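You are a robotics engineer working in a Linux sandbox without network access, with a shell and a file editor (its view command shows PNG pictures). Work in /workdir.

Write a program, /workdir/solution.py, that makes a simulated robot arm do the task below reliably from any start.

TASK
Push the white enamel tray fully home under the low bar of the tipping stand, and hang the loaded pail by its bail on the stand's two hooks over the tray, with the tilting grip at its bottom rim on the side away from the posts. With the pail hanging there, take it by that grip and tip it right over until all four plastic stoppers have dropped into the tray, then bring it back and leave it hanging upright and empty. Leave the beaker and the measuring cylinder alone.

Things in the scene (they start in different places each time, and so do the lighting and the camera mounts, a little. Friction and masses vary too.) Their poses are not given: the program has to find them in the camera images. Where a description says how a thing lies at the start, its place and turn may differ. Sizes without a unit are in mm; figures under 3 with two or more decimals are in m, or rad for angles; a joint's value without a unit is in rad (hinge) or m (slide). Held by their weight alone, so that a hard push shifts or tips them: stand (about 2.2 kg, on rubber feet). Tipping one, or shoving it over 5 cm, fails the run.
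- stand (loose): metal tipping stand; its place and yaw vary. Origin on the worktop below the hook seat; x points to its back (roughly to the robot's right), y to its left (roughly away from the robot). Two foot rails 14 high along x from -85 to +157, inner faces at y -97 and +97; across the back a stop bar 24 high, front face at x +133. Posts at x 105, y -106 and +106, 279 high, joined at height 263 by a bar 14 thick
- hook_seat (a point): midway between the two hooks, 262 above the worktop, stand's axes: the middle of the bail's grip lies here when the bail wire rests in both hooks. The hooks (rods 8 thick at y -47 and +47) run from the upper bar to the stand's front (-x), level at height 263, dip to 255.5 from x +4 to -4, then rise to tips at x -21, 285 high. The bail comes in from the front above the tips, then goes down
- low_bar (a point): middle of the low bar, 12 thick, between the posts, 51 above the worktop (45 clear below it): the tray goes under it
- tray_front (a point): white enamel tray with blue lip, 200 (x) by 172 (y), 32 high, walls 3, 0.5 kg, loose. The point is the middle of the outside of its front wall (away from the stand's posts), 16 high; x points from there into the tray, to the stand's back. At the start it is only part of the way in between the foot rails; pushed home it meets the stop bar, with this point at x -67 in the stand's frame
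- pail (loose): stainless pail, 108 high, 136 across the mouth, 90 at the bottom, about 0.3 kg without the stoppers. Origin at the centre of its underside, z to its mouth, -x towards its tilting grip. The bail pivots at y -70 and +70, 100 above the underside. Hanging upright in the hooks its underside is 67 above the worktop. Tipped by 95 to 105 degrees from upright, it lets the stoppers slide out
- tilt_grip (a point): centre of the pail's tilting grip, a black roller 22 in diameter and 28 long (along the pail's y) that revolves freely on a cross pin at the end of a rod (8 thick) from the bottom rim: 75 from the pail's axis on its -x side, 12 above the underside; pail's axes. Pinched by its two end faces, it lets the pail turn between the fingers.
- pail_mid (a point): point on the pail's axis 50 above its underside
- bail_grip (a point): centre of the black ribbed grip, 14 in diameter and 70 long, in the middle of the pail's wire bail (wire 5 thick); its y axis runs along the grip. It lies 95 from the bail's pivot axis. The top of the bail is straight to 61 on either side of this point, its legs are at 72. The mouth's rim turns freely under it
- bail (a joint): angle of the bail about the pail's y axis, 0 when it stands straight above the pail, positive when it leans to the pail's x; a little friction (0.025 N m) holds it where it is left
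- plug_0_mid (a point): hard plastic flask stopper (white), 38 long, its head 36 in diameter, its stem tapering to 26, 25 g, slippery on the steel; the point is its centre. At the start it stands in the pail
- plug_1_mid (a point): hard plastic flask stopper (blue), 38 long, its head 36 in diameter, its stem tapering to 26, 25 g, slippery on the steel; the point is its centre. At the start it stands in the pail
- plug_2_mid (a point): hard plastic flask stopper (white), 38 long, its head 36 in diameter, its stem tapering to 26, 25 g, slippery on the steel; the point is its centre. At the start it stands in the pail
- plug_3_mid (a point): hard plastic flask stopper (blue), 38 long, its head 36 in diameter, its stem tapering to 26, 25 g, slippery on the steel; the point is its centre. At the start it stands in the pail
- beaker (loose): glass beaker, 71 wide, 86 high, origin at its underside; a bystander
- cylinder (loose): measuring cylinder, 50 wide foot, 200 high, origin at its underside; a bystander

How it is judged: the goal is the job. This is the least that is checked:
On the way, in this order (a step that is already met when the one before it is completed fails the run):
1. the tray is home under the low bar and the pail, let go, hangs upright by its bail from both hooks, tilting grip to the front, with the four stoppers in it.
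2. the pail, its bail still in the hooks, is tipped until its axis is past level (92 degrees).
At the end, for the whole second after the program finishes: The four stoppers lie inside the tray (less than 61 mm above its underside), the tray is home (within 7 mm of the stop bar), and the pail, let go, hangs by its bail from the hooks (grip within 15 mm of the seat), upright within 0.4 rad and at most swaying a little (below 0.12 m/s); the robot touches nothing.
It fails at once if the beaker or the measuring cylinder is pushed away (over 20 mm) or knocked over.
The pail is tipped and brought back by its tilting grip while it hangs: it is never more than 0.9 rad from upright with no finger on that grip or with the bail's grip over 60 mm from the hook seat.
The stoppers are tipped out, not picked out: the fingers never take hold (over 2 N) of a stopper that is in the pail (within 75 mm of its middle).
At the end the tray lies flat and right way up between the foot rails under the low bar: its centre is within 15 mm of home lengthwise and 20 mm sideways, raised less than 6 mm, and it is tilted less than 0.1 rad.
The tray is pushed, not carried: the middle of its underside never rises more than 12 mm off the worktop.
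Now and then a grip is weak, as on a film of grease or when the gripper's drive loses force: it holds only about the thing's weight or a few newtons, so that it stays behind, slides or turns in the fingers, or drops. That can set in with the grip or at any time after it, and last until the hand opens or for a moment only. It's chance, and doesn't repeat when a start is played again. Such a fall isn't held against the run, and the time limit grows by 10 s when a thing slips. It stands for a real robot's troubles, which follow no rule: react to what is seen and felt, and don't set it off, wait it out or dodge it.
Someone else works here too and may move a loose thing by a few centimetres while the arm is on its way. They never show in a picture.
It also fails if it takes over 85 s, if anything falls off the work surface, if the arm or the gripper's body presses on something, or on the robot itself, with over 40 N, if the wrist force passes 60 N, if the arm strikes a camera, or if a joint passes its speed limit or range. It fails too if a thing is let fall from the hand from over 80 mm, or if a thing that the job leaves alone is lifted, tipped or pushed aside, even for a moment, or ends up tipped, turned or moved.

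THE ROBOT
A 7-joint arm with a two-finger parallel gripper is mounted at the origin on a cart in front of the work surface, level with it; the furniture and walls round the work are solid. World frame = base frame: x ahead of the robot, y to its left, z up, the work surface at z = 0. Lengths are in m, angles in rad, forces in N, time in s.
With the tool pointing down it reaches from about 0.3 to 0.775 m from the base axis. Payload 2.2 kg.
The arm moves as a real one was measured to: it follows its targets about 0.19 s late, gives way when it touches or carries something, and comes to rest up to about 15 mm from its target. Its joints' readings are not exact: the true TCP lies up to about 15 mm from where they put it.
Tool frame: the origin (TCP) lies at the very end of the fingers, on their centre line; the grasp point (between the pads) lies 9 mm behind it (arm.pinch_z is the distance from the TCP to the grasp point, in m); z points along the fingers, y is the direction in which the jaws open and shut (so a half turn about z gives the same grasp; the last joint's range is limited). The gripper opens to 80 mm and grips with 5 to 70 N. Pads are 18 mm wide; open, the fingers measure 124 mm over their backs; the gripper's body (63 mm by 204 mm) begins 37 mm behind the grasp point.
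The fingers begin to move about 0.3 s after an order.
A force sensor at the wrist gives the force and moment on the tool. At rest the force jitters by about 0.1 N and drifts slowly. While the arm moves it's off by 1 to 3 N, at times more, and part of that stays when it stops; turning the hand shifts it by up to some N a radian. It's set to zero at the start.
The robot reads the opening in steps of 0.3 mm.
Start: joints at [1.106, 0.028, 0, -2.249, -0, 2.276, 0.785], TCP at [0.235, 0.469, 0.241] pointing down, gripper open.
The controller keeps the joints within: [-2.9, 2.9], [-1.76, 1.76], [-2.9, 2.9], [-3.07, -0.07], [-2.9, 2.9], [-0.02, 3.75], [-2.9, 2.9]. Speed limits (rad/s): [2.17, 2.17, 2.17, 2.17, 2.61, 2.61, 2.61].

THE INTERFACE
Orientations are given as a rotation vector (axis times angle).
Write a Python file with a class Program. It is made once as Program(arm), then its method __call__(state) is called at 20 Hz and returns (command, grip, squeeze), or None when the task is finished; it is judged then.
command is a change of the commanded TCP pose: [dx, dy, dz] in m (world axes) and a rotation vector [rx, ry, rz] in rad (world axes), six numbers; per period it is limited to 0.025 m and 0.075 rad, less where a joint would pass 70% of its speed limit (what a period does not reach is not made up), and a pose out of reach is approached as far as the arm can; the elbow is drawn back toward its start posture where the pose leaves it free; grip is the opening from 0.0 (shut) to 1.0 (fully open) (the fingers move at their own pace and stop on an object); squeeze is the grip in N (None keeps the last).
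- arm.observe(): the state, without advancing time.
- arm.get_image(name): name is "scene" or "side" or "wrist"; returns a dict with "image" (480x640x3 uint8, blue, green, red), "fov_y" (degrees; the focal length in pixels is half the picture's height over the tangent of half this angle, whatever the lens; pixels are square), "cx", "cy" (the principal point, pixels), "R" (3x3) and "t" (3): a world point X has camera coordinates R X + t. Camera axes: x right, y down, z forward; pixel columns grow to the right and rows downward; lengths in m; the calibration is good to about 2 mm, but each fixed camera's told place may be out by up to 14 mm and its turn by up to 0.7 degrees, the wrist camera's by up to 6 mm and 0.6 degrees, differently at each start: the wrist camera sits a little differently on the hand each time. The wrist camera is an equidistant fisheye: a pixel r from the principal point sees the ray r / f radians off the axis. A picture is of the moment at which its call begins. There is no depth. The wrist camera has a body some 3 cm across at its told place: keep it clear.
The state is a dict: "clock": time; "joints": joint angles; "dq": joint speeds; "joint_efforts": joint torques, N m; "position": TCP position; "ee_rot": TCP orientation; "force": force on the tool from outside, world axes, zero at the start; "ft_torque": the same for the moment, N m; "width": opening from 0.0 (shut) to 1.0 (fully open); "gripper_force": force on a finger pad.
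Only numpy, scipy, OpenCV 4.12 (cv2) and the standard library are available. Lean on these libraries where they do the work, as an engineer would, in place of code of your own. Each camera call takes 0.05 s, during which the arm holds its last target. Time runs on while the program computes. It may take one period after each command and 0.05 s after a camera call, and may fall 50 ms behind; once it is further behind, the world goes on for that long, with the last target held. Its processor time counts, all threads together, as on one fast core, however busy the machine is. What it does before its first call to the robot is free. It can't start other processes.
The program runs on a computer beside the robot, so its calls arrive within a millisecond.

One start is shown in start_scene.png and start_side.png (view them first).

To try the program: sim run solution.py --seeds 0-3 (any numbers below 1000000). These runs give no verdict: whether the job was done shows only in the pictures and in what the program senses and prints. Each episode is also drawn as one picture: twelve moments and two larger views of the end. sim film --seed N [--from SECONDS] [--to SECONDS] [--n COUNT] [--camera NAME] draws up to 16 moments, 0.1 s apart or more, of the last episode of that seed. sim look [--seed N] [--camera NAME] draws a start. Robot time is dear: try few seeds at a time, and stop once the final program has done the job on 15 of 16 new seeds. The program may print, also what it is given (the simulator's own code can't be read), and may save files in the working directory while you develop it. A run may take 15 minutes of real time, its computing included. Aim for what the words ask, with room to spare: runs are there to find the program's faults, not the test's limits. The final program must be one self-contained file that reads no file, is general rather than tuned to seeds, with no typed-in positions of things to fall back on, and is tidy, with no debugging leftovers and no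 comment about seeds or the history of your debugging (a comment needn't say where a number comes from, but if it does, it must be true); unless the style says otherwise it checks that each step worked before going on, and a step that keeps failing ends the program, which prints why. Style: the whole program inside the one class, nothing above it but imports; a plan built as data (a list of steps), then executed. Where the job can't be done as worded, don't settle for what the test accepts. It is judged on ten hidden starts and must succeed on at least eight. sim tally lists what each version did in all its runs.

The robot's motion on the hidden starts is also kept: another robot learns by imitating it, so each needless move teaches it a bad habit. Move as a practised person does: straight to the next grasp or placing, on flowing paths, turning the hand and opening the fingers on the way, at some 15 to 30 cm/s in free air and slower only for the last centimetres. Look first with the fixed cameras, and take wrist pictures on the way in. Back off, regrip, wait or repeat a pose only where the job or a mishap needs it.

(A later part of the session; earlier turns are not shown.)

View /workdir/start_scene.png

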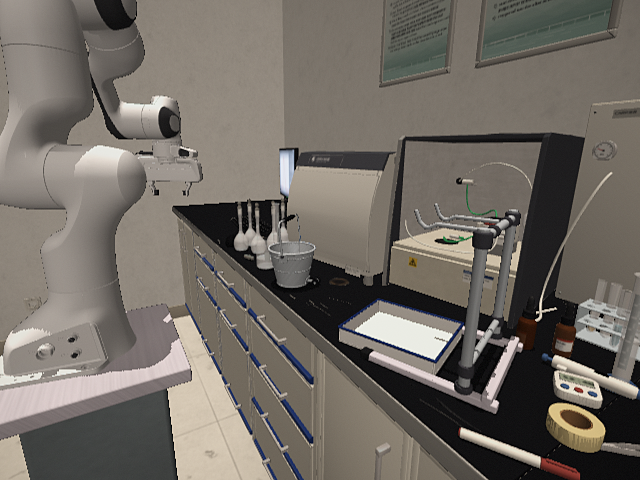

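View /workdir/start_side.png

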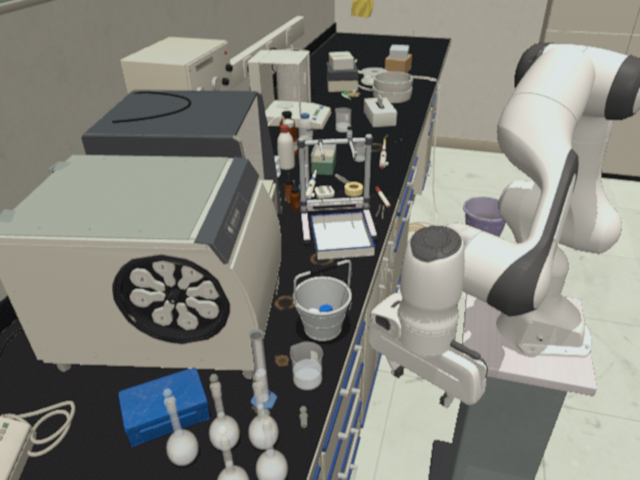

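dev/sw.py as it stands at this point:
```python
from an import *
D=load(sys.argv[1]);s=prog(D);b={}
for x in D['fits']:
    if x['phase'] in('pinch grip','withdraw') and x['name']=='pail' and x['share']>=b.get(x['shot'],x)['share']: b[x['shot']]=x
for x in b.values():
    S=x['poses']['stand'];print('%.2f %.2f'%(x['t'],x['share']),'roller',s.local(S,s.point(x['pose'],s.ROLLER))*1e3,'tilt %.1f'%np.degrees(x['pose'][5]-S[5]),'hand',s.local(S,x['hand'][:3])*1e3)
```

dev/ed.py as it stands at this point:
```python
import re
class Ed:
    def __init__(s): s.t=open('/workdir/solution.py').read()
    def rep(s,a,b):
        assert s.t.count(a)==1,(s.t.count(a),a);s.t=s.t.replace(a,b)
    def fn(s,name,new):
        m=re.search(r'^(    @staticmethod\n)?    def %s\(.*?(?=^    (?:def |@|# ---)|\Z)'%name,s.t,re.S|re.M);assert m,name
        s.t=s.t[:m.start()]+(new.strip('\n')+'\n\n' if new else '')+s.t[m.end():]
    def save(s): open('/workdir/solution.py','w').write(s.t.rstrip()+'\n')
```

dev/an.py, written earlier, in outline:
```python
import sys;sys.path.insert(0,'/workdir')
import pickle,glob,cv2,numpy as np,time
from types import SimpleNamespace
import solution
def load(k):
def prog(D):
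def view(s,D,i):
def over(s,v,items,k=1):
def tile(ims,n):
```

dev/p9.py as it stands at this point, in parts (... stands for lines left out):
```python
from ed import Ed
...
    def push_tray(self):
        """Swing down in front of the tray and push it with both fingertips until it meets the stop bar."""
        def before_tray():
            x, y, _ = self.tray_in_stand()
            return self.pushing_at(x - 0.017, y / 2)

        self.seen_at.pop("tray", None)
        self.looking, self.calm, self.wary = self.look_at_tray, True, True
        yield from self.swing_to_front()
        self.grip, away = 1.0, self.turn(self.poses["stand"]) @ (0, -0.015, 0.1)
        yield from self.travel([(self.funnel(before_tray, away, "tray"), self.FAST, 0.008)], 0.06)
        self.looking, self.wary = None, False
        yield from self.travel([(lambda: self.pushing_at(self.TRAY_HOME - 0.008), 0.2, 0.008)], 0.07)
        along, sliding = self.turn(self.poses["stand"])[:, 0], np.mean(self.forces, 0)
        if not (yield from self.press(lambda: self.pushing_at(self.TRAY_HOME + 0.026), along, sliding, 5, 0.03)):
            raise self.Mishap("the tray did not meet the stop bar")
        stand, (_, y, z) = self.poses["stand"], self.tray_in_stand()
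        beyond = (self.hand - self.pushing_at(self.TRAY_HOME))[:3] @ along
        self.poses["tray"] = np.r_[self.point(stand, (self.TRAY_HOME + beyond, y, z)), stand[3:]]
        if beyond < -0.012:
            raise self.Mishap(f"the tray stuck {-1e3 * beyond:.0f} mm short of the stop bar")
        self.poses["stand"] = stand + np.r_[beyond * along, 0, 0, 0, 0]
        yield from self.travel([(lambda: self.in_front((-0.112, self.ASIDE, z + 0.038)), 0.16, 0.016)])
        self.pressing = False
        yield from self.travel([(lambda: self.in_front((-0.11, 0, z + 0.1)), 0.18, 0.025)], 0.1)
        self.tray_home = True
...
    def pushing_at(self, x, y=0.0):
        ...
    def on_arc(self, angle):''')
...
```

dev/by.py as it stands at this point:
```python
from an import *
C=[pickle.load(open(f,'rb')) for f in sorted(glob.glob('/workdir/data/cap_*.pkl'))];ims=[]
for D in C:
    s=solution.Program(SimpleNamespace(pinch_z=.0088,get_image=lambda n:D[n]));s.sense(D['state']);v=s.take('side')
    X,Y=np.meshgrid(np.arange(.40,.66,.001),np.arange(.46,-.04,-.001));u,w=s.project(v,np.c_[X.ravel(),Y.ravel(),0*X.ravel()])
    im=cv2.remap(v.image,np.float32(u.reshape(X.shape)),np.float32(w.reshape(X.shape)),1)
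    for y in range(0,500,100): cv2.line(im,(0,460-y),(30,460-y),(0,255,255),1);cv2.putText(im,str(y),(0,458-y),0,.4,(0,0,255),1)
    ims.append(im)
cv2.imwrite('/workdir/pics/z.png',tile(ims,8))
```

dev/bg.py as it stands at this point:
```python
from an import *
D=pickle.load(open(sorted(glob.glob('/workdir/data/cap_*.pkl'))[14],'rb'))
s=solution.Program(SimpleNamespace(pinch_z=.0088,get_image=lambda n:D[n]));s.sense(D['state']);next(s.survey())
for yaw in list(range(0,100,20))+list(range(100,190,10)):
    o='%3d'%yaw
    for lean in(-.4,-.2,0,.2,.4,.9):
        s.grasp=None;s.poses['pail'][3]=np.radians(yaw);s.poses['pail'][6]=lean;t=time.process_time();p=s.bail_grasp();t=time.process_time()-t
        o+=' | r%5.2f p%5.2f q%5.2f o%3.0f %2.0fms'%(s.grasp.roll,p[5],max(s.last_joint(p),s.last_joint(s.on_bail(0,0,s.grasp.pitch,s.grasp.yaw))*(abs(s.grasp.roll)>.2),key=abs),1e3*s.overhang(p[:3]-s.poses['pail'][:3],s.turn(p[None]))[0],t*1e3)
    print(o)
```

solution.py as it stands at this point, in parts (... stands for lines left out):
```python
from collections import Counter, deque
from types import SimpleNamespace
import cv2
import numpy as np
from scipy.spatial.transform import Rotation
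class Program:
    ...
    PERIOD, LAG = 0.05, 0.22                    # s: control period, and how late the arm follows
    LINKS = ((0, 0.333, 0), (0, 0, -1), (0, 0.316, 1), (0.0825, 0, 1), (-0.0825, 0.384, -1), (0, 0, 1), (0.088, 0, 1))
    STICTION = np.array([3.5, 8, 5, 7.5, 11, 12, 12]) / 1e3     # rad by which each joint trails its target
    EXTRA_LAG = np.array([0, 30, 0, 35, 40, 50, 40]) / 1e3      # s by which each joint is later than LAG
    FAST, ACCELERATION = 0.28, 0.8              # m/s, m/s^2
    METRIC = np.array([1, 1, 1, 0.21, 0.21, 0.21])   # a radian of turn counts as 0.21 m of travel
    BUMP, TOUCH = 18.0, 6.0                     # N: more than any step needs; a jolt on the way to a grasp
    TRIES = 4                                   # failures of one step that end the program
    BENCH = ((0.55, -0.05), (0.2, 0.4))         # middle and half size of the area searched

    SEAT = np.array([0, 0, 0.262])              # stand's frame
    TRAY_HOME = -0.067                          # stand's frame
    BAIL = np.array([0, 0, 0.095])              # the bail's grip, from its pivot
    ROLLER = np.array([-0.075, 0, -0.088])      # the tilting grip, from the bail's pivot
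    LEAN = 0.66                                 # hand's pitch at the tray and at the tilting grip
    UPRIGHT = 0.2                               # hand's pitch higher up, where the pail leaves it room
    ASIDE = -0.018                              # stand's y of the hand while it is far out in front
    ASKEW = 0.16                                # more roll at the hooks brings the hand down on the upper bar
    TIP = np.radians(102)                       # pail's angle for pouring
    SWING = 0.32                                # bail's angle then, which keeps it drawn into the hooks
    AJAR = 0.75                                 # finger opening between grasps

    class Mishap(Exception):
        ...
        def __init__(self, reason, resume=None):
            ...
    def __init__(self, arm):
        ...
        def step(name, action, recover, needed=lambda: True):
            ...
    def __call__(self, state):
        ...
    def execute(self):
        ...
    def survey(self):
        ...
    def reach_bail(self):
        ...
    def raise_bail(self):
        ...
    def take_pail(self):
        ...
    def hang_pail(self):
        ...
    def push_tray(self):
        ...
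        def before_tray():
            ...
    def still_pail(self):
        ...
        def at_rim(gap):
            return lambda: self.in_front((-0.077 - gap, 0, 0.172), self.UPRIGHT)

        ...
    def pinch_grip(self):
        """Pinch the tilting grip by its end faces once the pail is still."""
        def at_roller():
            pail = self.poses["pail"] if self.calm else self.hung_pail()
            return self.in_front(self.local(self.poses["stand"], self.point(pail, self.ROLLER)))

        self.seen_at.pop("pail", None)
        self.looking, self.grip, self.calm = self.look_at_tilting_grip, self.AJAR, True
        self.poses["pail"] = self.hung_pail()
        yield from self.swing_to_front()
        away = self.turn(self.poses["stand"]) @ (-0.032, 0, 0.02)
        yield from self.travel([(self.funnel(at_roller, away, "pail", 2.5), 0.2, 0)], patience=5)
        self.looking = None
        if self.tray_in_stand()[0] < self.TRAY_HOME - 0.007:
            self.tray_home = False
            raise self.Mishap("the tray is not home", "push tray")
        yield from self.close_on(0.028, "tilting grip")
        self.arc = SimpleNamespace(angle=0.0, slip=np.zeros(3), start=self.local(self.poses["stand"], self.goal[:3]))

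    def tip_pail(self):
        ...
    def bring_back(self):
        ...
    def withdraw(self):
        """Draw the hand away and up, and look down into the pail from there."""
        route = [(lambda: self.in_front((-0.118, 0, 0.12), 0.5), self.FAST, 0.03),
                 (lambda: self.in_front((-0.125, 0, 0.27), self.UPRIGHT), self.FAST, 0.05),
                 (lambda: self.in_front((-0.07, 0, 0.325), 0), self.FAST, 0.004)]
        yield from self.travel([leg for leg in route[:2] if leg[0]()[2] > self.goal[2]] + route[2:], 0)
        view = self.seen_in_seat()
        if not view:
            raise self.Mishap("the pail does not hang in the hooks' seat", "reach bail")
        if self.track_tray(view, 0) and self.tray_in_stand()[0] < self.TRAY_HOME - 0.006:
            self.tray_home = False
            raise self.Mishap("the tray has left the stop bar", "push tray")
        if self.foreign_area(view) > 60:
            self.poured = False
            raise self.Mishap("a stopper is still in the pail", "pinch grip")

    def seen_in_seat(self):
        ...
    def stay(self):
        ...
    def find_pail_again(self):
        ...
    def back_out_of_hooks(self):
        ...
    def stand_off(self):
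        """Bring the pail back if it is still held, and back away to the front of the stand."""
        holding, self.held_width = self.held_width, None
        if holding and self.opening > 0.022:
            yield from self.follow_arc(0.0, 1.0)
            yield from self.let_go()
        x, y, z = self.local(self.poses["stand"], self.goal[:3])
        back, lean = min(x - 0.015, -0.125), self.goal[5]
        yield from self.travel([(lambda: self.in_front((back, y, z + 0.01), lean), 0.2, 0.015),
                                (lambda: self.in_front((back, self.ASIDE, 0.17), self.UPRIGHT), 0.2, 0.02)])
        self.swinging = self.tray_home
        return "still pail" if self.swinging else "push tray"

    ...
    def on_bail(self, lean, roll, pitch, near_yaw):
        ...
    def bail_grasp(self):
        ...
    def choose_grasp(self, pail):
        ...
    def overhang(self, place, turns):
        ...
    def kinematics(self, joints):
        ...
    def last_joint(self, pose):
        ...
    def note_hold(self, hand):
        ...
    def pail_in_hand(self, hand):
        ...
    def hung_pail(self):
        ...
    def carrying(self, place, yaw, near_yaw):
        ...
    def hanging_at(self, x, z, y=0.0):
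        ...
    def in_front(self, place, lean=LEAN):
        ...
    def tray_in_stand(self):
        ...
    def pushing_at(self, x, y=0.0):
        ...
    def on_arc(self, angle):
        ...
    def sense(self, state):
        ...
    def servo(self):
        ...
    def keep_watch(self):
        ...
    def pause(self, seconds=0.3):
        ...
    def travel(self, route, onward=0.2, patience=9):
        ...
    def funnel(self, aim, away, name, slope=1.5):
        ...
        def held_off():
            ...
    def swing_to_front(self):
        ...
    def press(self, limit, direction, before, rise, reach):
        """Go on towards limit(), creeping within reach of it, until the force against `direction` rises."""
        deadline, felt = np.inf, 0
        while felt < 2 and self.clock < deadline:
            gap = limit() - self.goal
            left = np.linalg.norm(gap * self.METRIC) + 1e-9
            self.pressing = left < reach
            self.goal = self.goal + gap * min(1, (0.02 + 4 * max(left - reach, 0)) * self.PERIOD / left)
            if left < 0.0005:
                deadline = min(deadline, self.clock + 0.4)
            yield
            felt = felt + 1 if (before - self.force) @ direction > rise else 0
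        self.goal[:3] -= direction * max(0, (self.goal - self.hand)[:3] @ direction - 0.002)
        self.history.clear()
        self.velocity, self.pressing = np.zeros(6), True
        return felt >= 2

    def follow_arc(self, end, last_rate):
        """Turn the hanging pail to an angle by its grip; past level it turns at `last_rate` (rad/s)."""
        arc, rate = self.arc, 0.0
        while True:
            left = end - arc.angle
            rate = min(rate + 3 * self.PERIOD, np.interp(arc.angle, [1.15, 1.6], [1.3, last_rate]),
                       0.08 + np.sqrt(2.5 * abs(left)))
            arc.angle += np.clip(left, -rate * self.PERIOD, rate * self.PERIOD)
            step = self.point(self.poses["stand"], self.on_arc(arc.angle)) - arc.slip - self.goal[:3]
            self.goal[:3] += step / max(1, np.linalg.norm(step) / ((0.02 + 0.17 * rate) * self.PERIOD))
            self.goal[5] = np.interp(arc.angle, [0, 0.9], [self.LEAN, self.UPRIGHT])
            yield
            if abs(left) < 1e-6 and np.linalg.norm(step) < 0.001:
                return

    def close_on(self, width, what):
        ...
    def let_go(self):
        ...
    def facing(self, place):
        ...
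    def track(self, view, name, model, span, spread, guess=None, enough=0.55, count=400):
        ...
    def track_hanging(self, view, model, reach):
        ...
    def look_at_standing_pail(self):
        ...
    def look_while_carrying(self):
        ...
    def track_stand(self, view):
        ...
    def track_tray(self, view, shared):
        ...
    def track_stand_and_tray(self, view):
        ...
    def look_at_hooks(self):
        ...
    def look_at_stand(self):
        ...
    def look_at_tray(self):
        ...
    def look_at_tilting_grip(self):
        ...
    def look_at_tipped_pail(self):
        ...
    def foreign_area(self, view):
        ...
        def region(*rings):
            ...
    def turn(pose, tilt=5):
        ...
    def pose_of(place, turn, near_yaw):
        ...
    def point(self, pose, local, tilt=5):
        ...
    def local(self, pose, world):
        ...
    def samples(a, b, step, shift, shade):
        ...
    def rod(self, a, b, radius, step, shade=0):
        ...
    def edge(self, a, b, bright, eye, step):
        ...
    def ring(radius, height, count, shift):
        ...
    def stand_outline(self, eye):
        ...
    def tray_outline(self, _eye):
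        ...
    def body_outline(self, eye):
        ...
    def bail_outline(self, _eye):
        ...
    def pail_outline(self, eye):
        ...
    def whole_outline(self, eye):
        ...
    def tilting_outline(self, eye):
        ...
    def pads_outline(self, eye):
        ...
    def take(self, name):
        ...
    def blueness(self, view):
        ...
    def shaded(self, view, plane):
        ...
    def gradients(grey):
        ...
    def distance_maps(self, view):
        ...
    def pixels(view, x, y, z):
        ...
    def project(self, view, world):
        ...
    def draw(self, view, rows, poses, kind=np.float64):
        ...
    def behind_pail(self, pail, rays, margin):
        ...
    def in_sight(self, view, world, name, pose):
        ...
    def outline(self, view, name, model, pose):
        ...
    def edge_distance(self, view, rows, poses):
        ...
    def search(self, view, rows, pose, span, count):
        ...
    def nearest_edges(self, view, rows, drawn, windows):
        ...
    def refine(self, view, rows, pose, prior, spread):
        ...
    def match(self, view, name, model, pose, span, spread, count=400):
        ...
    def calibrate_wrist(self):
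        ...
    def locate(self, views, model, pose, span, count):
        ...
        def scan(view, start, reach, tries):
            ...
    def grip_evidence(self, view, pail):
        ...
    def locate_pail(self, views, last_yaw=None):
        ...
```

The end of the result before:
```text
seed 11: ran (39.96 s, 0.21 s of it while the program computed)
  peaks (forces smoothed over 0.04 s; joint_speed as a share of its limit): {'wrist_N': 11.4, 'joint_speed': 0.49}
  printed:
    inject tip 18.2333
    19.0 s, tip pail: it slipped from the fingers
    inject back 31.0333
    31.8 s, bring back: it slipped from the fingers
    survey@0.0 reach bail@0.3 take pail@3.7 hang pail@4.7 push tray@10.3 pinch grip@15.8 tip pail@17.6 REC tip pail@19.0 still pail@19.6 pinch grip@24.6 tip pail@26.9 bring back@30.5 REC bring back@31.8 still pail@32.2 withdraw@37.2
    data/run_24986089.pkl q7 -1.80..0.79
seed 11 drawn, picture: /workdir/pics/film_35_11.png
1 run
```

```bash
cd /workdir/dev; python3 an.py l '' 12.6 16.2 2; python3 sw.py ''; python3 an.py l '' 19 25 4; python3 an.py f '' 27 31;  python3 an.py l '' 26.9 31 3; python3 an.py l '' 32 37.5 4; python3 an.py p '' 28 31
```

View /workdir/pics/film_35_11.png

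View /workdir/pics/z.png

```text
12.68 push tray  g [-177.9  -18.    55.7] h [-177.8  -30.8   91.9] [-1.7 -0.4 -0.1] trim [-2.7 -1.1  2.2] F [ 0.6 -0.1 -0.4] w 80.0 0
12.83 push tray  g [-178.4  -16.5   43.2] h [-179.5  -24.9   71.9] [-0.9 -0.6 -0.2] trim [-2.2 -1.4  1.9] F [-0.1  0.4  0.2] w 80.0 0
12.93 push tray  g [-179.8  -15.    34. ] h [-180.9  -22.3   59.7] [-0.7 -0.5 -0.3] trim [-1.8 -1.7  1.4] F [ 0.1 -0.1  0.1] w 80.0 0
13.03 push tray  g [-179.5  -14.2   28.7] h [-181.2  -20.4   49.2] [-0.6 -0.4 -0.8] trim [-1.4 -2.   0.8] F [0.8 0.1 0.2] w 80.0 0
13.13 push tray  g [-174.7  -13.9   25.1] h [-180.9  -19.    40. ] [-0.5 -0.2 -2.9] trim [-0.9 -2.2  0.3] F [-0.2 -0.2  0.1] w 80.0 0
13.23 push tray  g [-165.4  -14.2   23.7] h [-177.9  -18.1   32.7] [-0.4 -0.1 -6.2] trim [-0.4 -1.9 -0.2] F [-0.3 -0.3 -0.1] w 80.0 0
13.33 push tray  g [-154.2  -14.7   23.2] h [-170.5  -17.5   27.7] [-0.4 -0.1 -8.8] trim [-0.  -1.3 -0.5] F [-0.1  0.6 -0.1] w 80.0 0
13.43 push tray  g [-143.   -15.3   22.7] h [-161.4  -18.4   24.2] [ -0.5   0.1 -10. ] trim [ 0.2 -0.7 -0.6] F [-3.6 -0.4  3. ] w 80.0 2
13.53 push tray  g [-131.8  -15.8   22.2] h [-157.3  -18.5   23.1] [ -0.5   0.5 -10.7] trim [ 0.5 -0.6 -0.6] F [-4.7 -0.8  3.4] w 80.0 3
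13.63 push tray  g [-120.6  -16.4   21.7] h [-153.6  -18.    22.4] [ -0.4   0.6 -11. ] trim [ 0.8 -1.  -0.5] F [-5.8 -0.7  3.8] w 80.0 3
13.73 push tray  g [-109.5  -16.9   21.2] h [-147.2  -18.2   21.6] [ -0.3   0.6 -11.2] trim [ 1.1 -1.8 -0.5] F [-6.3  0.5  3.4] w 80.0 3
13.83 push tray  g [-100.4  -17.4   20.9] h [-137.2  -19.5   20.7] [ -0.1   0.5 -10.5] trim [ 1.4 -2.7 -0.4] F [-5.3  0.2  2. ] w 80.0 2
13.93 push tray  g [-93.7 -17.7  20.6] h [-124.3  -21.    19.8] [-0.2  0.4 -8.9] trim [ 1.8 -3.5 -0.2] F [-4.2  0.1  0.5] w 80.0 2
14.03 push tray  g [-88.7 -17.8  20.4] h [-111.1  -21.6   19. ] [-0.4  0.4 -6.1] trim [ 2.2 -4.2 -0.1] F [-3.4  0.  -0.3] w 80.0 1
14.13 push tray  g [-84.9 -17.8  20.4] h [-100.7  -21.3   18.2] [-0.4  0.4 -3.2] trim [ 2.6 -4.6  0.1] F [-3.  -0.  -0.9] w 80.0 1
14.23 push tray  g [-82.5 -17.9  20.4] h [-93.7 -20.1  17.7] [-0.3  0.4 -1.5] trim [ 2.9 -5.   0.4] F [-3.4 -0.3 -1. ] w 80.0 1
14.33 push tray  g [-80.5 -17.9  20.4] h [-87.7 -19.4  17.7] [-0.2  0.5 -0.7] trim [ 2.9 -5.   0.4] F [-3.  -0.8 -2.2] w 80.0 1
14.43 push tray  g [-78.6 -17.9  20.4] h [-82.9 -19.4  18.1] [-0.2  0.6 -0.3] trim [ 2.9 -5.   0.4] F [-2.6 -1.  -1.8] w 80.0 1
14.53 push tray  g [-76.6 -17.9  20.4] h [-80.  -19.4  18.8] [-0.1  0.6 -0.1] trim [ 2.9 -5.   0.4] F [-4.6 -1.1 -1.2] w 80.0 3
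14.63 push tray  g [-74.6 -17.9  20.4] h [-79.9 -19.4  18.7] [ 0.   0.7 -0.1] trim [ 2.9 -5.   0.4] F [-4.6 -1.3 -1.3] w 80.0 2
14.73 push tray  g [-72.6 -17.9  20.4] h [-79.9 -19.4  18.7] [ 0.1  0.7 -0.2] trim [ 2.9 -5.   0.4] F [-4.9 -1.3 -1.4] w 80.0 2
14.83 push tray  g [-70.7 -17.9  20.4] h [-79.8 -19.4  18.7] [ 0.1  0.7 -0.2] trim [ 2.9 -5.   0.4] F [-6.2 -1.6 -0.9] w 80.0 3
14.93 push tray  g [-68.7 -17.9  20.4] h [-79.7 -19.4  18.6] [ 0.2  0.8 -0.3] trim [ 2.9 -5.   0.4] F [-7.3 -1.7 -0.5] w 80.0 3
15.03 push tray  g [-66.7 -17.9  20.3] h [-79.5 -19.4  18.6] [ 0.2  0.8 -0.3] trim [ 2.9 -5.   0.4] F [-8.4 -2.1 -0.4] w 80.0 4
15.13 push tray  g [-64.7 -17.9  20.3] h [-79.4 -19.4  18.6] [ 0.3  0.8 -0.4] trim [ 2.9 -5.   0.4] F [-9.4 -2.4 -0.2] w 80.0 4
15.23 push tray  g [-79.3 -18.   21.3] h [-79.5 -19.5  18.6] [ 0.3  0.8 -0.5] trim [ 2.9 -5.   0.4] F [-10.6  -2.6   0.1] w 80.0 5
15.33 push tray  g [-88.1 -18.   25.9] h [-79.5 -19.4  18.5] [ 0.4  0.8 -0.6] trim [ 2.9 -5.   0.4] F [-10.3  -2.8   0.3] w 80.0 5
15.43 push tray  g [-102.3  -18.    33.2] h [-80.5 -18.9  18.8] [ 0.4  0.7 -0.6] trim [ 2.9 -5.   0.4] F [-2.1 -1.1 -1.2] w 80.0 1
15.53 push tray  g [-112.   -16.3   44.2] h [-81.3 -17.6  21.3] [-0.   0.3 -0.3] trim [ 2.9 -4.7  0.9] F [ 0.3  0.2 -0.3] w 80.0 0
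15.63 push tray  g [-115.   -12.5   59. ] h [-85.8 -16.   26.8] [-0.4  0.1  0.3] trim [ 2.6 -3.7  1.3] F [ 0.3  0.8 -0.1] w 80.0 0
15.73 push tray  g [-113.3   -8.3   72.9] h [-95.1 -12.6  36.2] [-0.3  0.3  0.9] trim [ 2.2 -2.6  1.7] F [-0.1  0.1  0.1] w 80.0 0
15.83 pinch grip g [-112.    -5.3   83.9] h [-102.7   -9.5   49.6] [-0.4  0.7  1.5] trim [ 1.6 -1.7  2.1] F [ 1.5 -7.9 -3.1] w 80.0 0
15.93 pinch grip g [-111.    -3.3   92. ] h [-104.6  -10.9   61. ] [-0.5  1.3  1.6] trim [ 1.6 -0.9  2.7] F [-1.1 -7.5 -3.9] w 80.0 0
16.08 pinch grip g [-108.4    2.5   94.9] h [-105.9   -7.2   76.7] [-0.5  1.4  1.4] trim [ 1.9 -0.1  3.6] F [-0.2 -8.4 -3.6] w 80.0 0
16.18 pinch grip g [-98.1   4.1  91.8] h [-105.2   -6.8   84.1] [-0.5  1.3  1.1] trim [2.7 1.  4.7] F [-1.  -9.7 -4.1] w 77.9 0
15.98 0.77 roller [-69.8   5.7  71.3] tilt -5.5 hand [-107.    -7.2   66.4]
16.28 0.82 roller [-64.4   4.1  70.4] tilt -5.4 hand [-100.    -7.7   87.3]
16.58 0.83 roller [-65.7   4.   70.8] tilt -5.6 hand [-88.7   7.3  91.2]
24.73 0.88 roller [-64.4   3.   77. ] tilt 1.2 hand [-103.5    2.1  172.1]
25.03 0.94 roller [-72.5   2.2  80.8] tilt 3.7 hand [-124.9   -3.9  160.9]
25.33 0.86 roller [-65.2   0.5  78.3] tilt 0.3 hand [-115.   -10.8  129.6]
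25.63 0.86 roller [-69.   -0.   79.5] tilt 2.3 hand [-104.7   -9.9  107.9]
25.93 0.80 roller [-70.8  -0.3  79.9] tilt 2.2 hand [-82.7  -3.2  95.1]
38.38 0.70 roller [-72.    4.4  87. ] tilt 5.0 hand [-81.   -7.3 327. ]
19.13 REC tip pail g [-131.     3.5  239.1] h [-123.1    6.6  240.2] [ 0.9 -0.7  0.6] trim [-2.3  0.6  0.6] F [0.  0.2 1. ] w 7.0 0
19.33 REC tip pail g [-138.3   -3.   221.4] h [-126.4    5.   242.3] [ 0.9 -0.4  0.3] trim [-2.8  1.2 -1.4] F [0.3 0.6 0.6] w 0.5 0
19.53 REC tip pail g [-138.2  -14.1  183.6] h [-140.4   -1.1  225. ] [ 1.   0.2 -0.4] trim [-3.2  1.2 -1.8] F [-0.3  0.4  1.7] w 0.5 0
19.78 still pail g [-135.7  -16.5  159.2] h [-143.1  -20.9  171.1] [ 0.4  0.7 -0.9] trim [-2.9  0.9 -1.3] F [ 0.3 -0.  -1.2] w 0.5 0
20.03 still pail g [-126.4   -7.5  163.4] h [-132.   -22.3  153. ] [-0.1  0.5 -0.7] trim [-1.8  1.4  0.3] F [ 0.2 -0.1 -0.7] w 0.5 0
20.23 still pail g [-120.7   -5.5  165.9] h [-125.2  -14.5  160. ] [-0.5 -0.1 -0.4] trim [-0.1  2.   1.2] F [-0.1  0.5  0.4] w 0.5 0
20.48 still pail g [-113.8   -4.7  166.7] h [-120.1   -8.6  167.5] [-0.5 -0.4 -0.2] trim [1.4 2.5 0.9] F [-0.3  0.1  0.4] w 0.5 0
20.73 still pail g [-107.7   -3.4  168.2] h [-113.5   -6.5  167.6] [-0.3 -0.2 -0.1] trim [2.5 2.8 0.6] F [ 0.  -0.1 -0. ] w 0.5 0
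20.98 still pail g [-100.8   -2.6  169.2] h [-106.4   -4.4  167.9] [-0.1 -0.1 -0.1] trim [3.2 3.1 0.8] F [-0.2 -0.1  0.6] w 0.5 0
21.23 still pail g [-94.   -1.8 170. ] h [-99.5  -2.7 169.1] [-0. -0.  0.] trim [3.5 3.2 1.1] F [-0.2  0.1  0.6] w 0.5 0
21.43 still pail g [-87.3  -0.8 170.9] h [-94.1  -1.5 170.1] [0.  0.  0.1] trim [3.6 3.3 1.2] F [-0.1  0.3  0.7] w 0.5 0
21.68 still pail g [-80.3  -0.4 171.4] h [-86.7  -0.9 170.9] [0.1 0.1 0.2] trim [3.7 3.3 1.2] F [-0.4 -0.1  0. ] w 0.5 0
21.93 still pail g [-73.5  -0.  171.9] h [-80.5  -0.2 172. ] [0.1 0.1 0.2] trim [3.7 3.2 1.2] F [-0.4  0.3  0.3] w 0.5 0
22.18 still pail g [-72.3   0.4 172.2] h [-71.9  -0.1 172.1] [0.1 0.1 0.3] trim [3.8 3.3 1.1] F [0.3 0.1 0.5] w 0.5 0
22.43 still pail g [-72.1   0.8 172.5] h [-70.2   0.5 171.8] [0.  0.1 0.2] trim [3.8 4.3 1.3] F [-1.6  0.4  0.3] w 0.5 1
22.63 still pail g [-72.    0.9 172.4] h [-72.3   1.5 171.6] [0.2 0.1 0.1] trim [3.7 4.4 1.6] F [-0.2  0.2 -0. ] w 0.5 0
22.88 still pail g [-72.    0.9 172.4] h [-71.6   1.2 171.6] [0.1 0.1 0.1] trim [3.5 4.5 2. ] F [0.  0.3 0.1] w 0.5 0
23.13 still pail g [-72.1   0.9 172.5] h [-71.5   1.2 171.8] [0.1 0.  0. ] trim [3.3 4.8 2.4] F [0.1 0.3 0.1] w 0.5 0
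23.38 still pail g [-74.2   0.8 172.4] h [-71.7   1.4 171.7] [ 0.1  0.  -0. ] trim [3.  5.  2.7] F [0.3 0.3 0. ] w 0.5 0
23.63 still pail g [-77.    0.6 172.3] h [-75.8   2.9 171.4] [ 0.5  0.  -0.2] trim [2.5 4.9 3.2] F [-0.4  0.   0. ] w 0.5 0
23.83 still pail g [-80.2   0.1 172.1] h [-79.2   3.6 171. ] [ 0.6  0.1 -0.4] trim [1.1 3.7 3.7] F [-0.1 -0.1 -0.1] w 0.5 0
24.08 still pail g [-83.2   0.1 172.1] h [-80.3   4.1 171. ] [ 0.  -0.1 -0.4] trim [-0.7  3.2  4.2] F [-0.   0.1 -0. ] w 0.5 0
24.33 still pail g [-88.2   0.  172. ] h [-83.1   4.7 172.7] [-0.2 -0.3 -0.4] trim [-2.8  3.2  4.2] F [ 0.2 -0.1 -0. ] w 0.5 0
24.58 pinch grip g [-113.4   -0.   171.1] h [-91.    3.1 173.2] [-0.2 -0.2 -0.8] trim [-4.4  2.8  3.7] F [ 0.5 -0.   0.1] w 0.5 0
24.83 pinch grip g [-124.1   -0.3  157.8] h [-113.7    1.5  171.3] [-0.1  0.3 -3.8] trim [-5.   3.1  3.4] F [ 0.3 -0.2  0.6] w 0.5 0
28.13  54 tip pail   pail    0.80  625.3 -220.4  177.9 |  -81.3    0.8   61.7   18.3   4ms
28.43  55 tip pail   pail    0.69  621.1 -206.6  181.0 |  -81.9    1.1   79.4   18.3   8ms
28.43  55 tip pail   pail  S 0.73  620.8 -203.4  180.0 |  -80.7   -0.3   80.7   18.3  20ms
28.73  56 tip pail   pail    0.74  620.9 -208.2  182.1 |  -81.9    1.2   85.5   18.3   8ms
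28.73  56 tip pail   pail  S 0.77  621.0 -204.7  180.1 |  -80.5    0.1   87.2   18.3  16ms
29.03  57 tip pail   pail    0.81  620.7 -210.3  180.5 |  -82.1    0.9   89.7   18.3   8ms
29.33  58 tip pail   pail    0.86  622.3 -213.0  184.0 |  -81.3    1.0   91.5   18.3   8ms
29.63  59 tip pail   pail    0.89  621.8 -214.1  183.6 |  -81.9    1.1   95.2   18.3   4ms
29.93  60 tip pail   pail    0.90  621.4 -213.0  184.0 |  -81.9    1.1   97.6   18.3   4ms
30.23  61 tip pail   pail    0.89  620.5 -212.4  184.3 |  -82.1    1.0   97.8   18.3   4ms
30.53  62 tip pail   pail    0.88  620.5 -212.5  184.1 |  -82.2    1.0   97.8   18.3   4ms
30.83  63 bring back pail    0.89  620.4 -210.5  184.2 |  -82.0    0.8   96.7   18.3   4ms
26.98 tip pail   g [-75.1  -0.2  83.9] h [-70.2   0.3  80.9] [ 0.1 -0.1  1.3] trim [ 1.9  1.6 -2.7] F [-0.2  0.1  0.1] w 27.7 40
27.13 tip pail   g [-84.6  -0.2  93.1] h [-71.8   1.2  80.9] [ 0.1 -0.2  4.4] trim [ 1.5  1.8 -2.7] F [ 0.8 -1.2  0.5] w 27.7 40
27.28 tip pail   g [-97.3  -0.2 109.5] h [-79.5   3.4  82.4] [-0.2 -0.5  7.6] trim [ 0.9  1.8 -1.9] F [-0.1 -1.7  0.2] w 27.7 40
27.43 tip pail   g [-107.6   -0.2  129.6] h [-90.2   3.8  90.5] [-0.8 -0.2  9. ] trim [ 0.4  1.9 -0.9] F [-0.8 -1.7 -1.9] w 27.7 40
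27.58 tip pail   g [-117.7   -0.2  151.2] h [-101.3    4.3  109. ] [-1.1  0.1  9.2] trim [-0.   2.   0.3] F [-0.4 -1.6 -2.5] w 27.7 40
27.73 tip pail   g [-125.7   -0.2  173.9] h [-110.5    4.2  133.9] [-1.1  0.3  8.4] trim [-0.5  2.2  1.1] F [ 0.6 -1.7 -1.4] w 27.7 40
27.88 tip pail   g [-128.4   -0.2  197. ] h [-119.8    3.   159.7] [-0.8  0.4  2.7] trim [-0.9  2.4  1.5] F [-0.5 -0.1 -0.8] w 27.7 40
28.03 tip pail   g [-127.1   -0.2  217.9] h [-125.9    2.3  184.8] [-0.2  0.3  0.7] trim [-1.2  2.7  1.7] F [-0.1 -1.4 -1.5] w 27.7 40
28.23 tip pail   g [-124.    -0.2  233.5] h [-131.6    2.2  215.2] [ 0.3 -0.2  0.3] trim [-1.5  2.4  1.8] F [-0.4 -1.2 -1.2] w 27.7 40
28.38 tip pail   g [-120.9   -0.2  242.7] h [-129.6    1.5  231.2] [ 0.4 -0.5  0.3] trim [-1.6  1.7  1.8] F [-0.4 -0.9 -2.1] w 27.7 40
28.58 tip pail   g [-117.7   -0.2  247.9] h [-123.1    0.8  242.8] [ 0.5 -0.6  0.3] trim [-1.8  1.   1.4] F [-0. -0. -2.] w 27.7 40
28.73 tip pail   g [-114.5   -0.2  251.8] h [-119.3    0.6  246. ] [ 0.4 -0.6  0.2] trim [-2.   0.8  1.4] F [-0.1  0.5 -2.3] w 27.7 40
28.93 tip pail   g [-111.5   -0.2  254.9] h [-114.3    0.5  249.4] [ 0.3 -0.5  0.2] trim [-2.2  0.9  1.8] F [ 0.3  1.1 -2.3] w 27.7 40
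29.13 tip pail   g [-108.3   -0.2  258.2] h [-110.     0.5  253.1] [ 0.2 -0.3  0.2] trim [-2.5  1.4  2.3] F [-0.4  0.8 -2.9] w 27.7 40
29.28 tip pail   g [-105.1   -0.2  261.1] h [-107.     0.6  255.9] [ 0.1 -0.2  0.1] trim [-2.8  2.   2.8] F [-0.3  1.1 -2.4] w 27.7 40
29.48 tip pail   g [-101.7   -0.2  263.7] h [-103.     0.3  259.7] [-0.1 -0.1  0.1] trim [-3.1  2.8  3.1] F [-0.1  0.9 -2. ] w 27.7 40
29.63 tip pail   g [-100.3   -0.2  265.2] h [-100.9    0.2  262.3] [-0.1 -0.1  0.1] trim [-3.4  3.5  3.3] F [-0.3  1.1 -2.8] w 27.7 40
29.83 tip pail   g [-100.3   -0.2  265.2] h [-98.5   0.1 265.3] [-0.1 -0.1  0.1] trim [-3.5  4.   3.3] F [-0.2  1.2 -2.2] w 27.7 40
30.03 tip pail   g [-100.3   -0.2  265.2] h [-98.3  -0.1 266.4] [-0.1 -0.1  0.1] trim [-3.7  4.7  3. ] F [-0.2  0.7 -1.9] w 27.7 40
30.18 tip pail   g [-100.3   -0.2  265.2] h [-98.4  -0.2 266.5] [-0.1 -0.1  0.1] trim [-3.8  5.4  2.5] F [-0.3  0.2 -2. ] w 27.7 40
30.38 tip pail   g [-100.3   -0.2  265.2] h [-98.5  -0.3 266.4] [-0.1 -0.1  0.1] trim [-3.8  6.1  2. ] F [ 0.4  0.2 -1.9] w 27.7 40
30.53 bring back g [-101.    -0.2  265. ] h [-98.8  -0.2 266.4] [-0.1 -0.   0. ] trim [-3.9  6.7  1.5] F [ 0.2  0.3 -1.7] w 27.7 40
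30.73 bring back g [-107.    -0.2  260. ] h [-99.7  -0.2 266.3] [-0.  0.  0.] trim [-3.9  7.1  1.1] F [ 0.7  0.  -2.1] w 27.7 40
30.93 bring back g [-117.8   -0.2  248.9] h [-108.8   -0.9  261.4] [ 0.4  0.5 -0.4] trim [-3.9  6.9  0.8] F [ 0.8  0.6 -2.3] w 27.7 40
32.18 REC bring back g [-123.9  -13.7  162.5] h [-120.8   -1.9  133.7] [-0.   0.4  6.6] trim [-0.2  1.9  4.3] F [ 0.2 -0.1 -0.3] w 0.5 0
32.43 still pail g [-126.9  -14.2  176.3] h [-128.4   -7.   162.6] [-0.3  0.3  4.7] trim [-0.9  1.5  4.9] F [0.3 0.2 0.7] w 0.5 0
32.68 still pail g [-124.4   -5.4  175. ] h [-125.2   -8.1  184.1] [-0.1 -0.7  0.3] trim [-2.1  1.8  3.8] F [0.8 0.  1.2] w 0.5 0
32.88 still pail g [-118.    -4.3  175.6] h [-125.7   -8.7  181.3] [-0.1 -0.3 -0.1] trim [-1.4  2.1  1.3] F [-0.5  0.2  0.3] w 0.5 0
33.13 still pail g [-111.1   -3.7  175. ] h [-119.3   -9.5  176.2] [-0.1  0.1 -0.3] trim [0.7 1.5 0.7] F [ 0.  -0.2 -0. ] w 0.5 0
33.38 still pail g [-104.3   -3.   174.5] h [-110.5   -6.9  175.3] [ 0.1  0.1 -0.3] trim [2.5 1.6 0.6] F [-0.   0.1  0.1] w 0.5 0
33.63 still pail g [-97.3  -1.9 174.3] h [-103.4   -3.5  175. ] [ 0.1 -0.  -0.3] trim [3.3 1.8 0.4] F [0.2 0.2 0.1] w 0.5 0
33.88 still pail g [-90.6  -1.1 174. ] h [-97.1  -1.3 174.8] [ 0.1 -0.1 -0.3] trim [3.5 1.5 0.4] F [0.2 0.2 0.2] w 0.5 0
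34.08 still pail g [-83.8  -0.2 173.4] h [-91.   -0.3 174.3] [-0.  -0.1 -0.3] trim [3.4 1.3 0.3] F [ 0.4 -0.1 -0. ] w 0.5 0
34.33 still pail g [-76.9  -0.1 172.6] h [-83.6   0.1 173.5] [-0.1 -0.1 -0.4] trim [3.3 1.2 0.3] F [-0.3 -0.   0.5] w 0.5 0
34.58 still pail g [-72.2   0.  172. ] h [-77.6   1.  173.4] [-0.1 -0.1 -0.3] trim [3.1 0.8 0.1] F [-0.3  0.2  0.1] w 0.5 0
34.83 still pail g [-72.2   0.2 172.2] h [-71.1   0.3 172.7] [-0.1  0.1 -0.1] trim [ 2.9  0.7 -0.2] F [0.1 0.1 0.3] w 0.5 0
35.08 still pail g [-72.    0.5 172.4] h [-70.4   0.3 172.5] [-0.1  0.1 -0. ] trim [ 2.9  1.5 -0.3] F [-0.2  0.2  0.3] w 0.5 0
35.28 still pail g [-72.    0.3 172.4] h [-70.3   0.2 172.5] [-0.1  0.1  0. ] trim [ 2.8  2.3 -0.4] F [-0.1  0.3  0.6] w 0.5 0
35.53 still pail g [-72.    0.3 172.4] h [-70.2   0.1 172.5] [-0.1  0.1  0. ] trim [ 2.7  3.2 -0.5] F [0.  0.2 0.5] w 0.5 0
35.78 still pail g [-72.    0.2 172.5] h [-70.2   0.1 172.6] [-0.1  0.1  0. ] trim [ 2.7  4.  -0.5] F [-0.4  0.2  0.3] w 0.5 0
36.03 still pail g [-74.9   0.2 172.4] h [-70.6   0.3 172.5] [-0.   0.1  0. ] trim [ 2.6  4.9 -0.6] F [0.1 0.1 0.4] w 0.5 0
36.28 still pail g [-77.6   0.  172.1] h [-75.9   2.5 172.4] [ 0.5  0.1 -0.1] trim [ 1.9  5.2 -0.7] F [-0.2  0.3  0.1] w 0.5 0
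36.48 still pail g [-80.7  -0.2 172. ] h [-80.2   2.9 171.3] [ 0.6  0.2 -0.1] trim [ 0.6  4.  -0.5] F [-0.  -0.1  0.2] w 0.5 0
36.73 still pail g [-83.7  -0.1 172. ] h [-82.5   2.6 170.1] [ 0.1  0.2 -0.2] trim [-0.6  2.8  0.4] F [0.1 0.2 0.4] w 0.5 0
36.98 still pail g [-92.6  -0.1 172. ] h [-84.4   3.3 171.1] [-0.1 -0.  -0.1] trim [-2.1  2.2  1. ] F [ 0.   0.2 -0.2] w 0.5 0
37.28 withdraw   g [-119.5   -0.1  177.7] h [-99.9   3.9 172. ] [-0.2 -0.3  0. ] trim [-3.5  2.1  1.1] F [-0.4  0.1  0.2] w 0.5 0
37.48 withdraw   g [-133.3   -0.2  210. ] h [-120.3    3.9  174.6] [-0.  -0.4 -0.1] trim [-4.4  2.1  1.4] F [-0.3  0.5 -0.8] w 0.5 0
```

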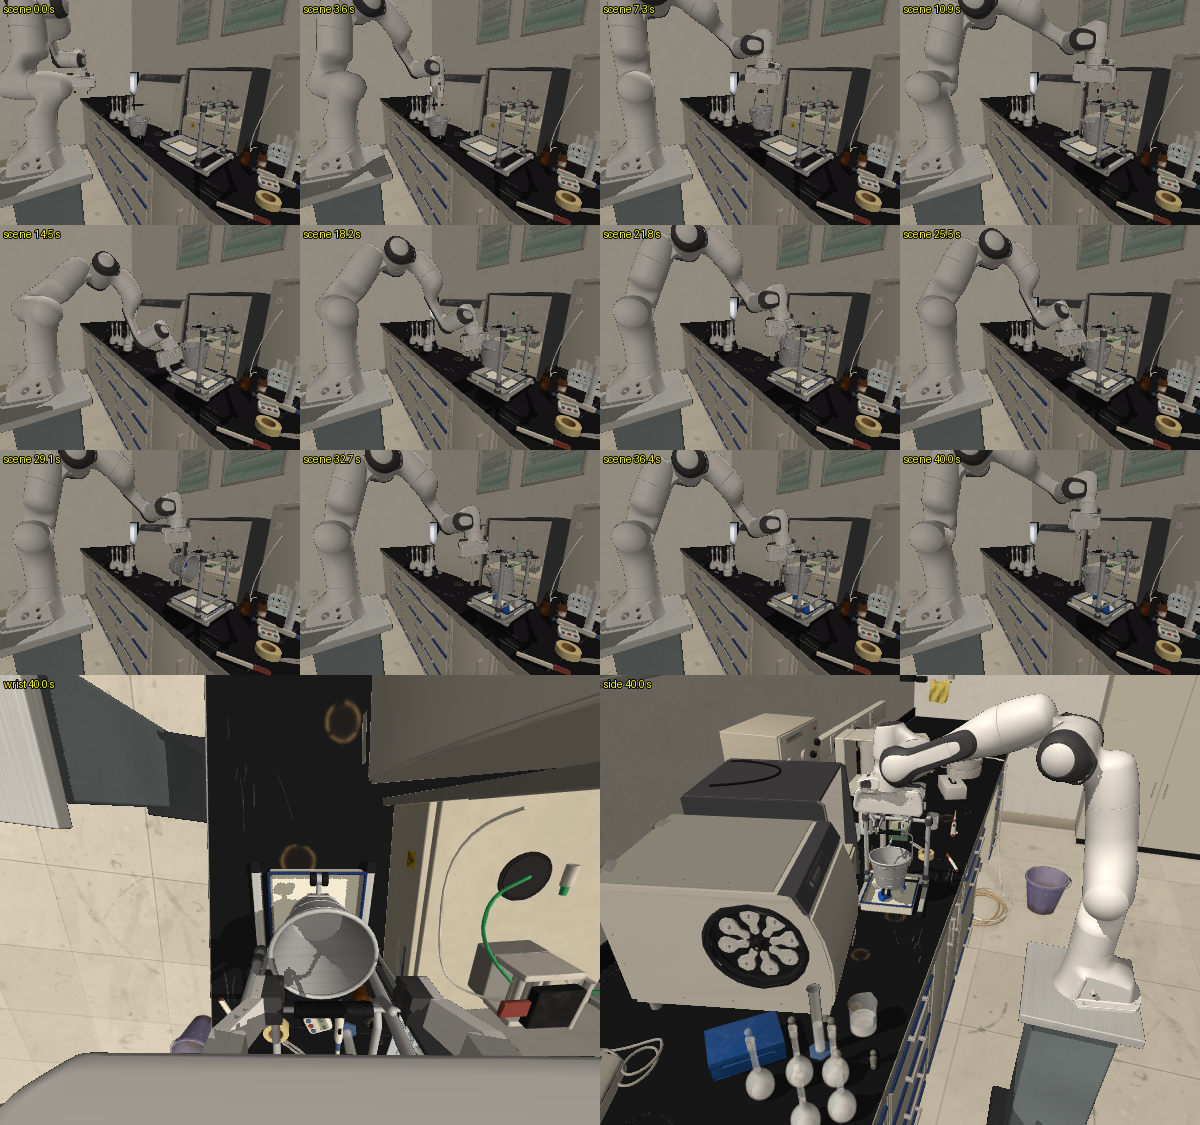

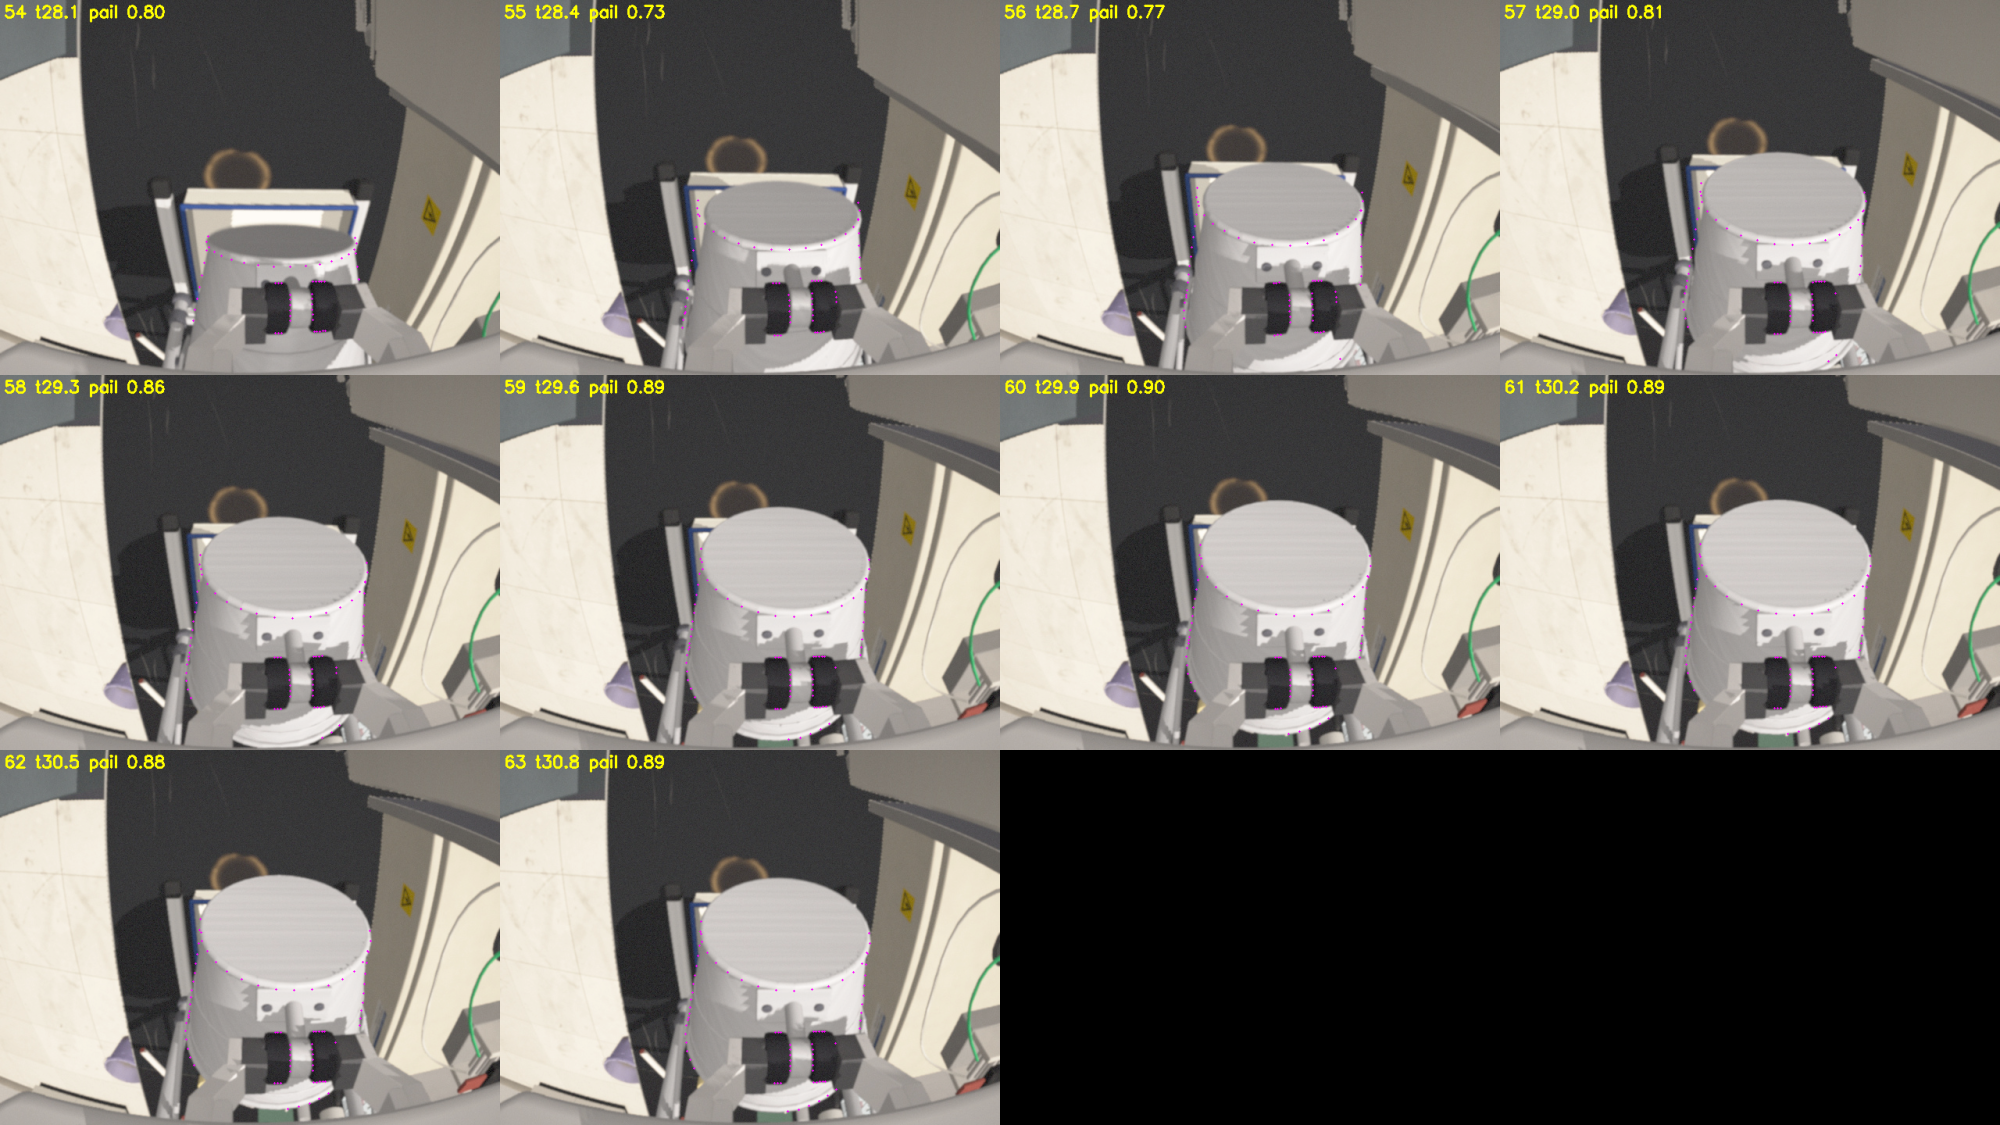

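```bash
cd /workdir/dev && cat > p9.py <<'E'
from ed import Ed
e=Ed()
e.rep('UPRIGHT = 0.2 ','UPRIGHT = 0.1 ')
e.rep('np.interp(arc.angle, [0, 0.9], [self.LEAN, self.UPRIGHT])','np.interp(arc.angle, [0, 0.7], [self.LEAN, self.UPRIGHT])')
e.rep('self.in_front((-0.112, self.ASIDE, z + 0.038))','self.in_front((-0.11, self.ASIDE, z + 0.038))')
e.rep('self.in_front((-0.11, 0, z + 0.1))','self.in_front((-0.106, self.ASIDE, z + 0.1))')
e.rep('@ (-0.032, 0, 0.02)','@ (-0.03, -0.012, 0.02)')
e.rep('self.in_front((-0.118, 0, 0.12), 0.5), self.FAST, 0.03','self.in_front((-0.108, self.ASIDE / 2, 0.125), 0.35), self.FAST, 0.03')
e.rep('self.in_front((-0.125, 0, 0.27), self.UPRIGHT)','self.in_front((-0.115, self.ASIDE / 2, 0.27), self.UPRIGHT)')
e.rep('''        x, y, z = self.local(self.poses["stand"], self.goal[:3])
        back, lean = min(x - 0.015, -0.125), self.goal[5]
        yield from self.travel([(lambda: self.in_front((back, y, z + 0.01), lean), 0.2, 0.015),
                                (lambda: self.in_front((back, self.ASIDE, 0.17), self.UPRIGHT), 0.2, 0.02)])
''','''        x, y, z = self.local(self.poses["stand"], self.goal[:3])
        back = self.in_front((min(x - 0.01, -0.108), min(y, self.ASIDE / 2), z + 0.01), self.goal[5])
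        above = self.in_front((min(x - 0.01, -0.125), self.ASIDE, 0.17), self.UPRIGHT)
        yield from self.travel([(lambda: back, 0.15, 0.012), (lambda: above, 0.2, 0.02)])
''')
e.rep('(0.02 + 4 * max(left - reach, 0))','(0.027 + 4 * max(left - reach, 0))')
e.rep('self.in_front((-0.077 - gap, 0, 0.172), self.UPRIGHT)','self.in_front((-0.077 - gap, 0, 0.17), self.UPRIGHT)')
e.save()
E
python3 p9.py; cat > bg2.py <<'E'
from an import *
for i,f in enumerate(sorted(glob.glob('/workdir/data/cap_*.pkl'))):
    D=pickle.load(open(f,'rb'))
    s=solution.Program(SimpleNamespace(pinch_z=.0088,get_image=lambda n:D[n]));s.sense(D['state']);next(s.survey());p=s.bail_grasp()
    print(i,fmt(s.poses['pail']),'r%5.2f p%5.2f q%5.2f o%3.0f'%(s.grasp.roll,s.grasp.pitch,s.last_joint(p),1e3*s.overhang(p[:3]-s.poses['pail'][:3],s.turn(p[None]))[0]))
E
python3 bg2.py
```

```text
0  519.1  -46.9   98.6 |  336.4    0.0    0.0  -20.1 r 0.00 p 0.00 q-0.03 o 58
1  501.3  141.1  101.9 |  292.3   -0.0    0.0   -0.0 r 0.00 p 0.00 q 0.67 o 91
2  475.9  132.0  101.3 |  260.2   -0.0   -0.0   -2.9 r 0.00 p 0.00 q 1.30 o103
3  488.2  138.2   99.3 |   72.2    0.0   -0.0  -11.5 r 0.00 p 0.00 q-2.09 o 67
4  449.3  136.1  101.6 |  308.3   -0.0   -0.0   22.9 r 0.00 p-0.12 q-0.12 o117
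5  531.3   17.8   99.8 |  284.3   -0.0    0.0   17.2 r 0.00 p 0.00 q 0.20 o105
6  498.2   96.3  100.4 |  164.4   -0.0    0.0    0.0 r 0.00 p 0.12 q 2.66 o105
7  498.0  121.8  100.8 |  208.1   -0.0    0.0   -5.7 r 0.13 p 0.00 q 2.10 o114
8  516.0  137.9  102.1 |  316.4   -0.0   -0.0  -17.2 r 0.00 p 0.00 q 0.73 o 63
9  494.2   99.8  101.0 |  220.1   -0.0    0.0   11.5 r 0.00 p 0.00 q 1.64 o 79
10  459.2   84.1  100.7 |  276.3   -0.0   -0.0   -0.0 r 0.00 p 0.00 q 0.86 o101
11  498.0  110.0   99.6 |   76.2    0.0    0.0    5.7 r 0.00 p 0.00 q-1.77 o 72
12  501.5   92.0   99.0 |   80.2    0.0   -0.0  -22.9 r 0.00 p 0.00 q-2.67 o 43
13  527.3   73.9  100.3 |  128.3   -0.0    0.0   -8.6 r 0.35 p-0.24 q-2.58 o100
14  511.1  112.7  102.0 |  132.4    0.0   -0.0   -8.6 r 0.35 p-0.24 q-2.57 o103
15  502.6  -10.9  101.6 |  280.3    0.0   -0.0    5.7 r 0.00 p 0.00 q 0.44 o 99
```

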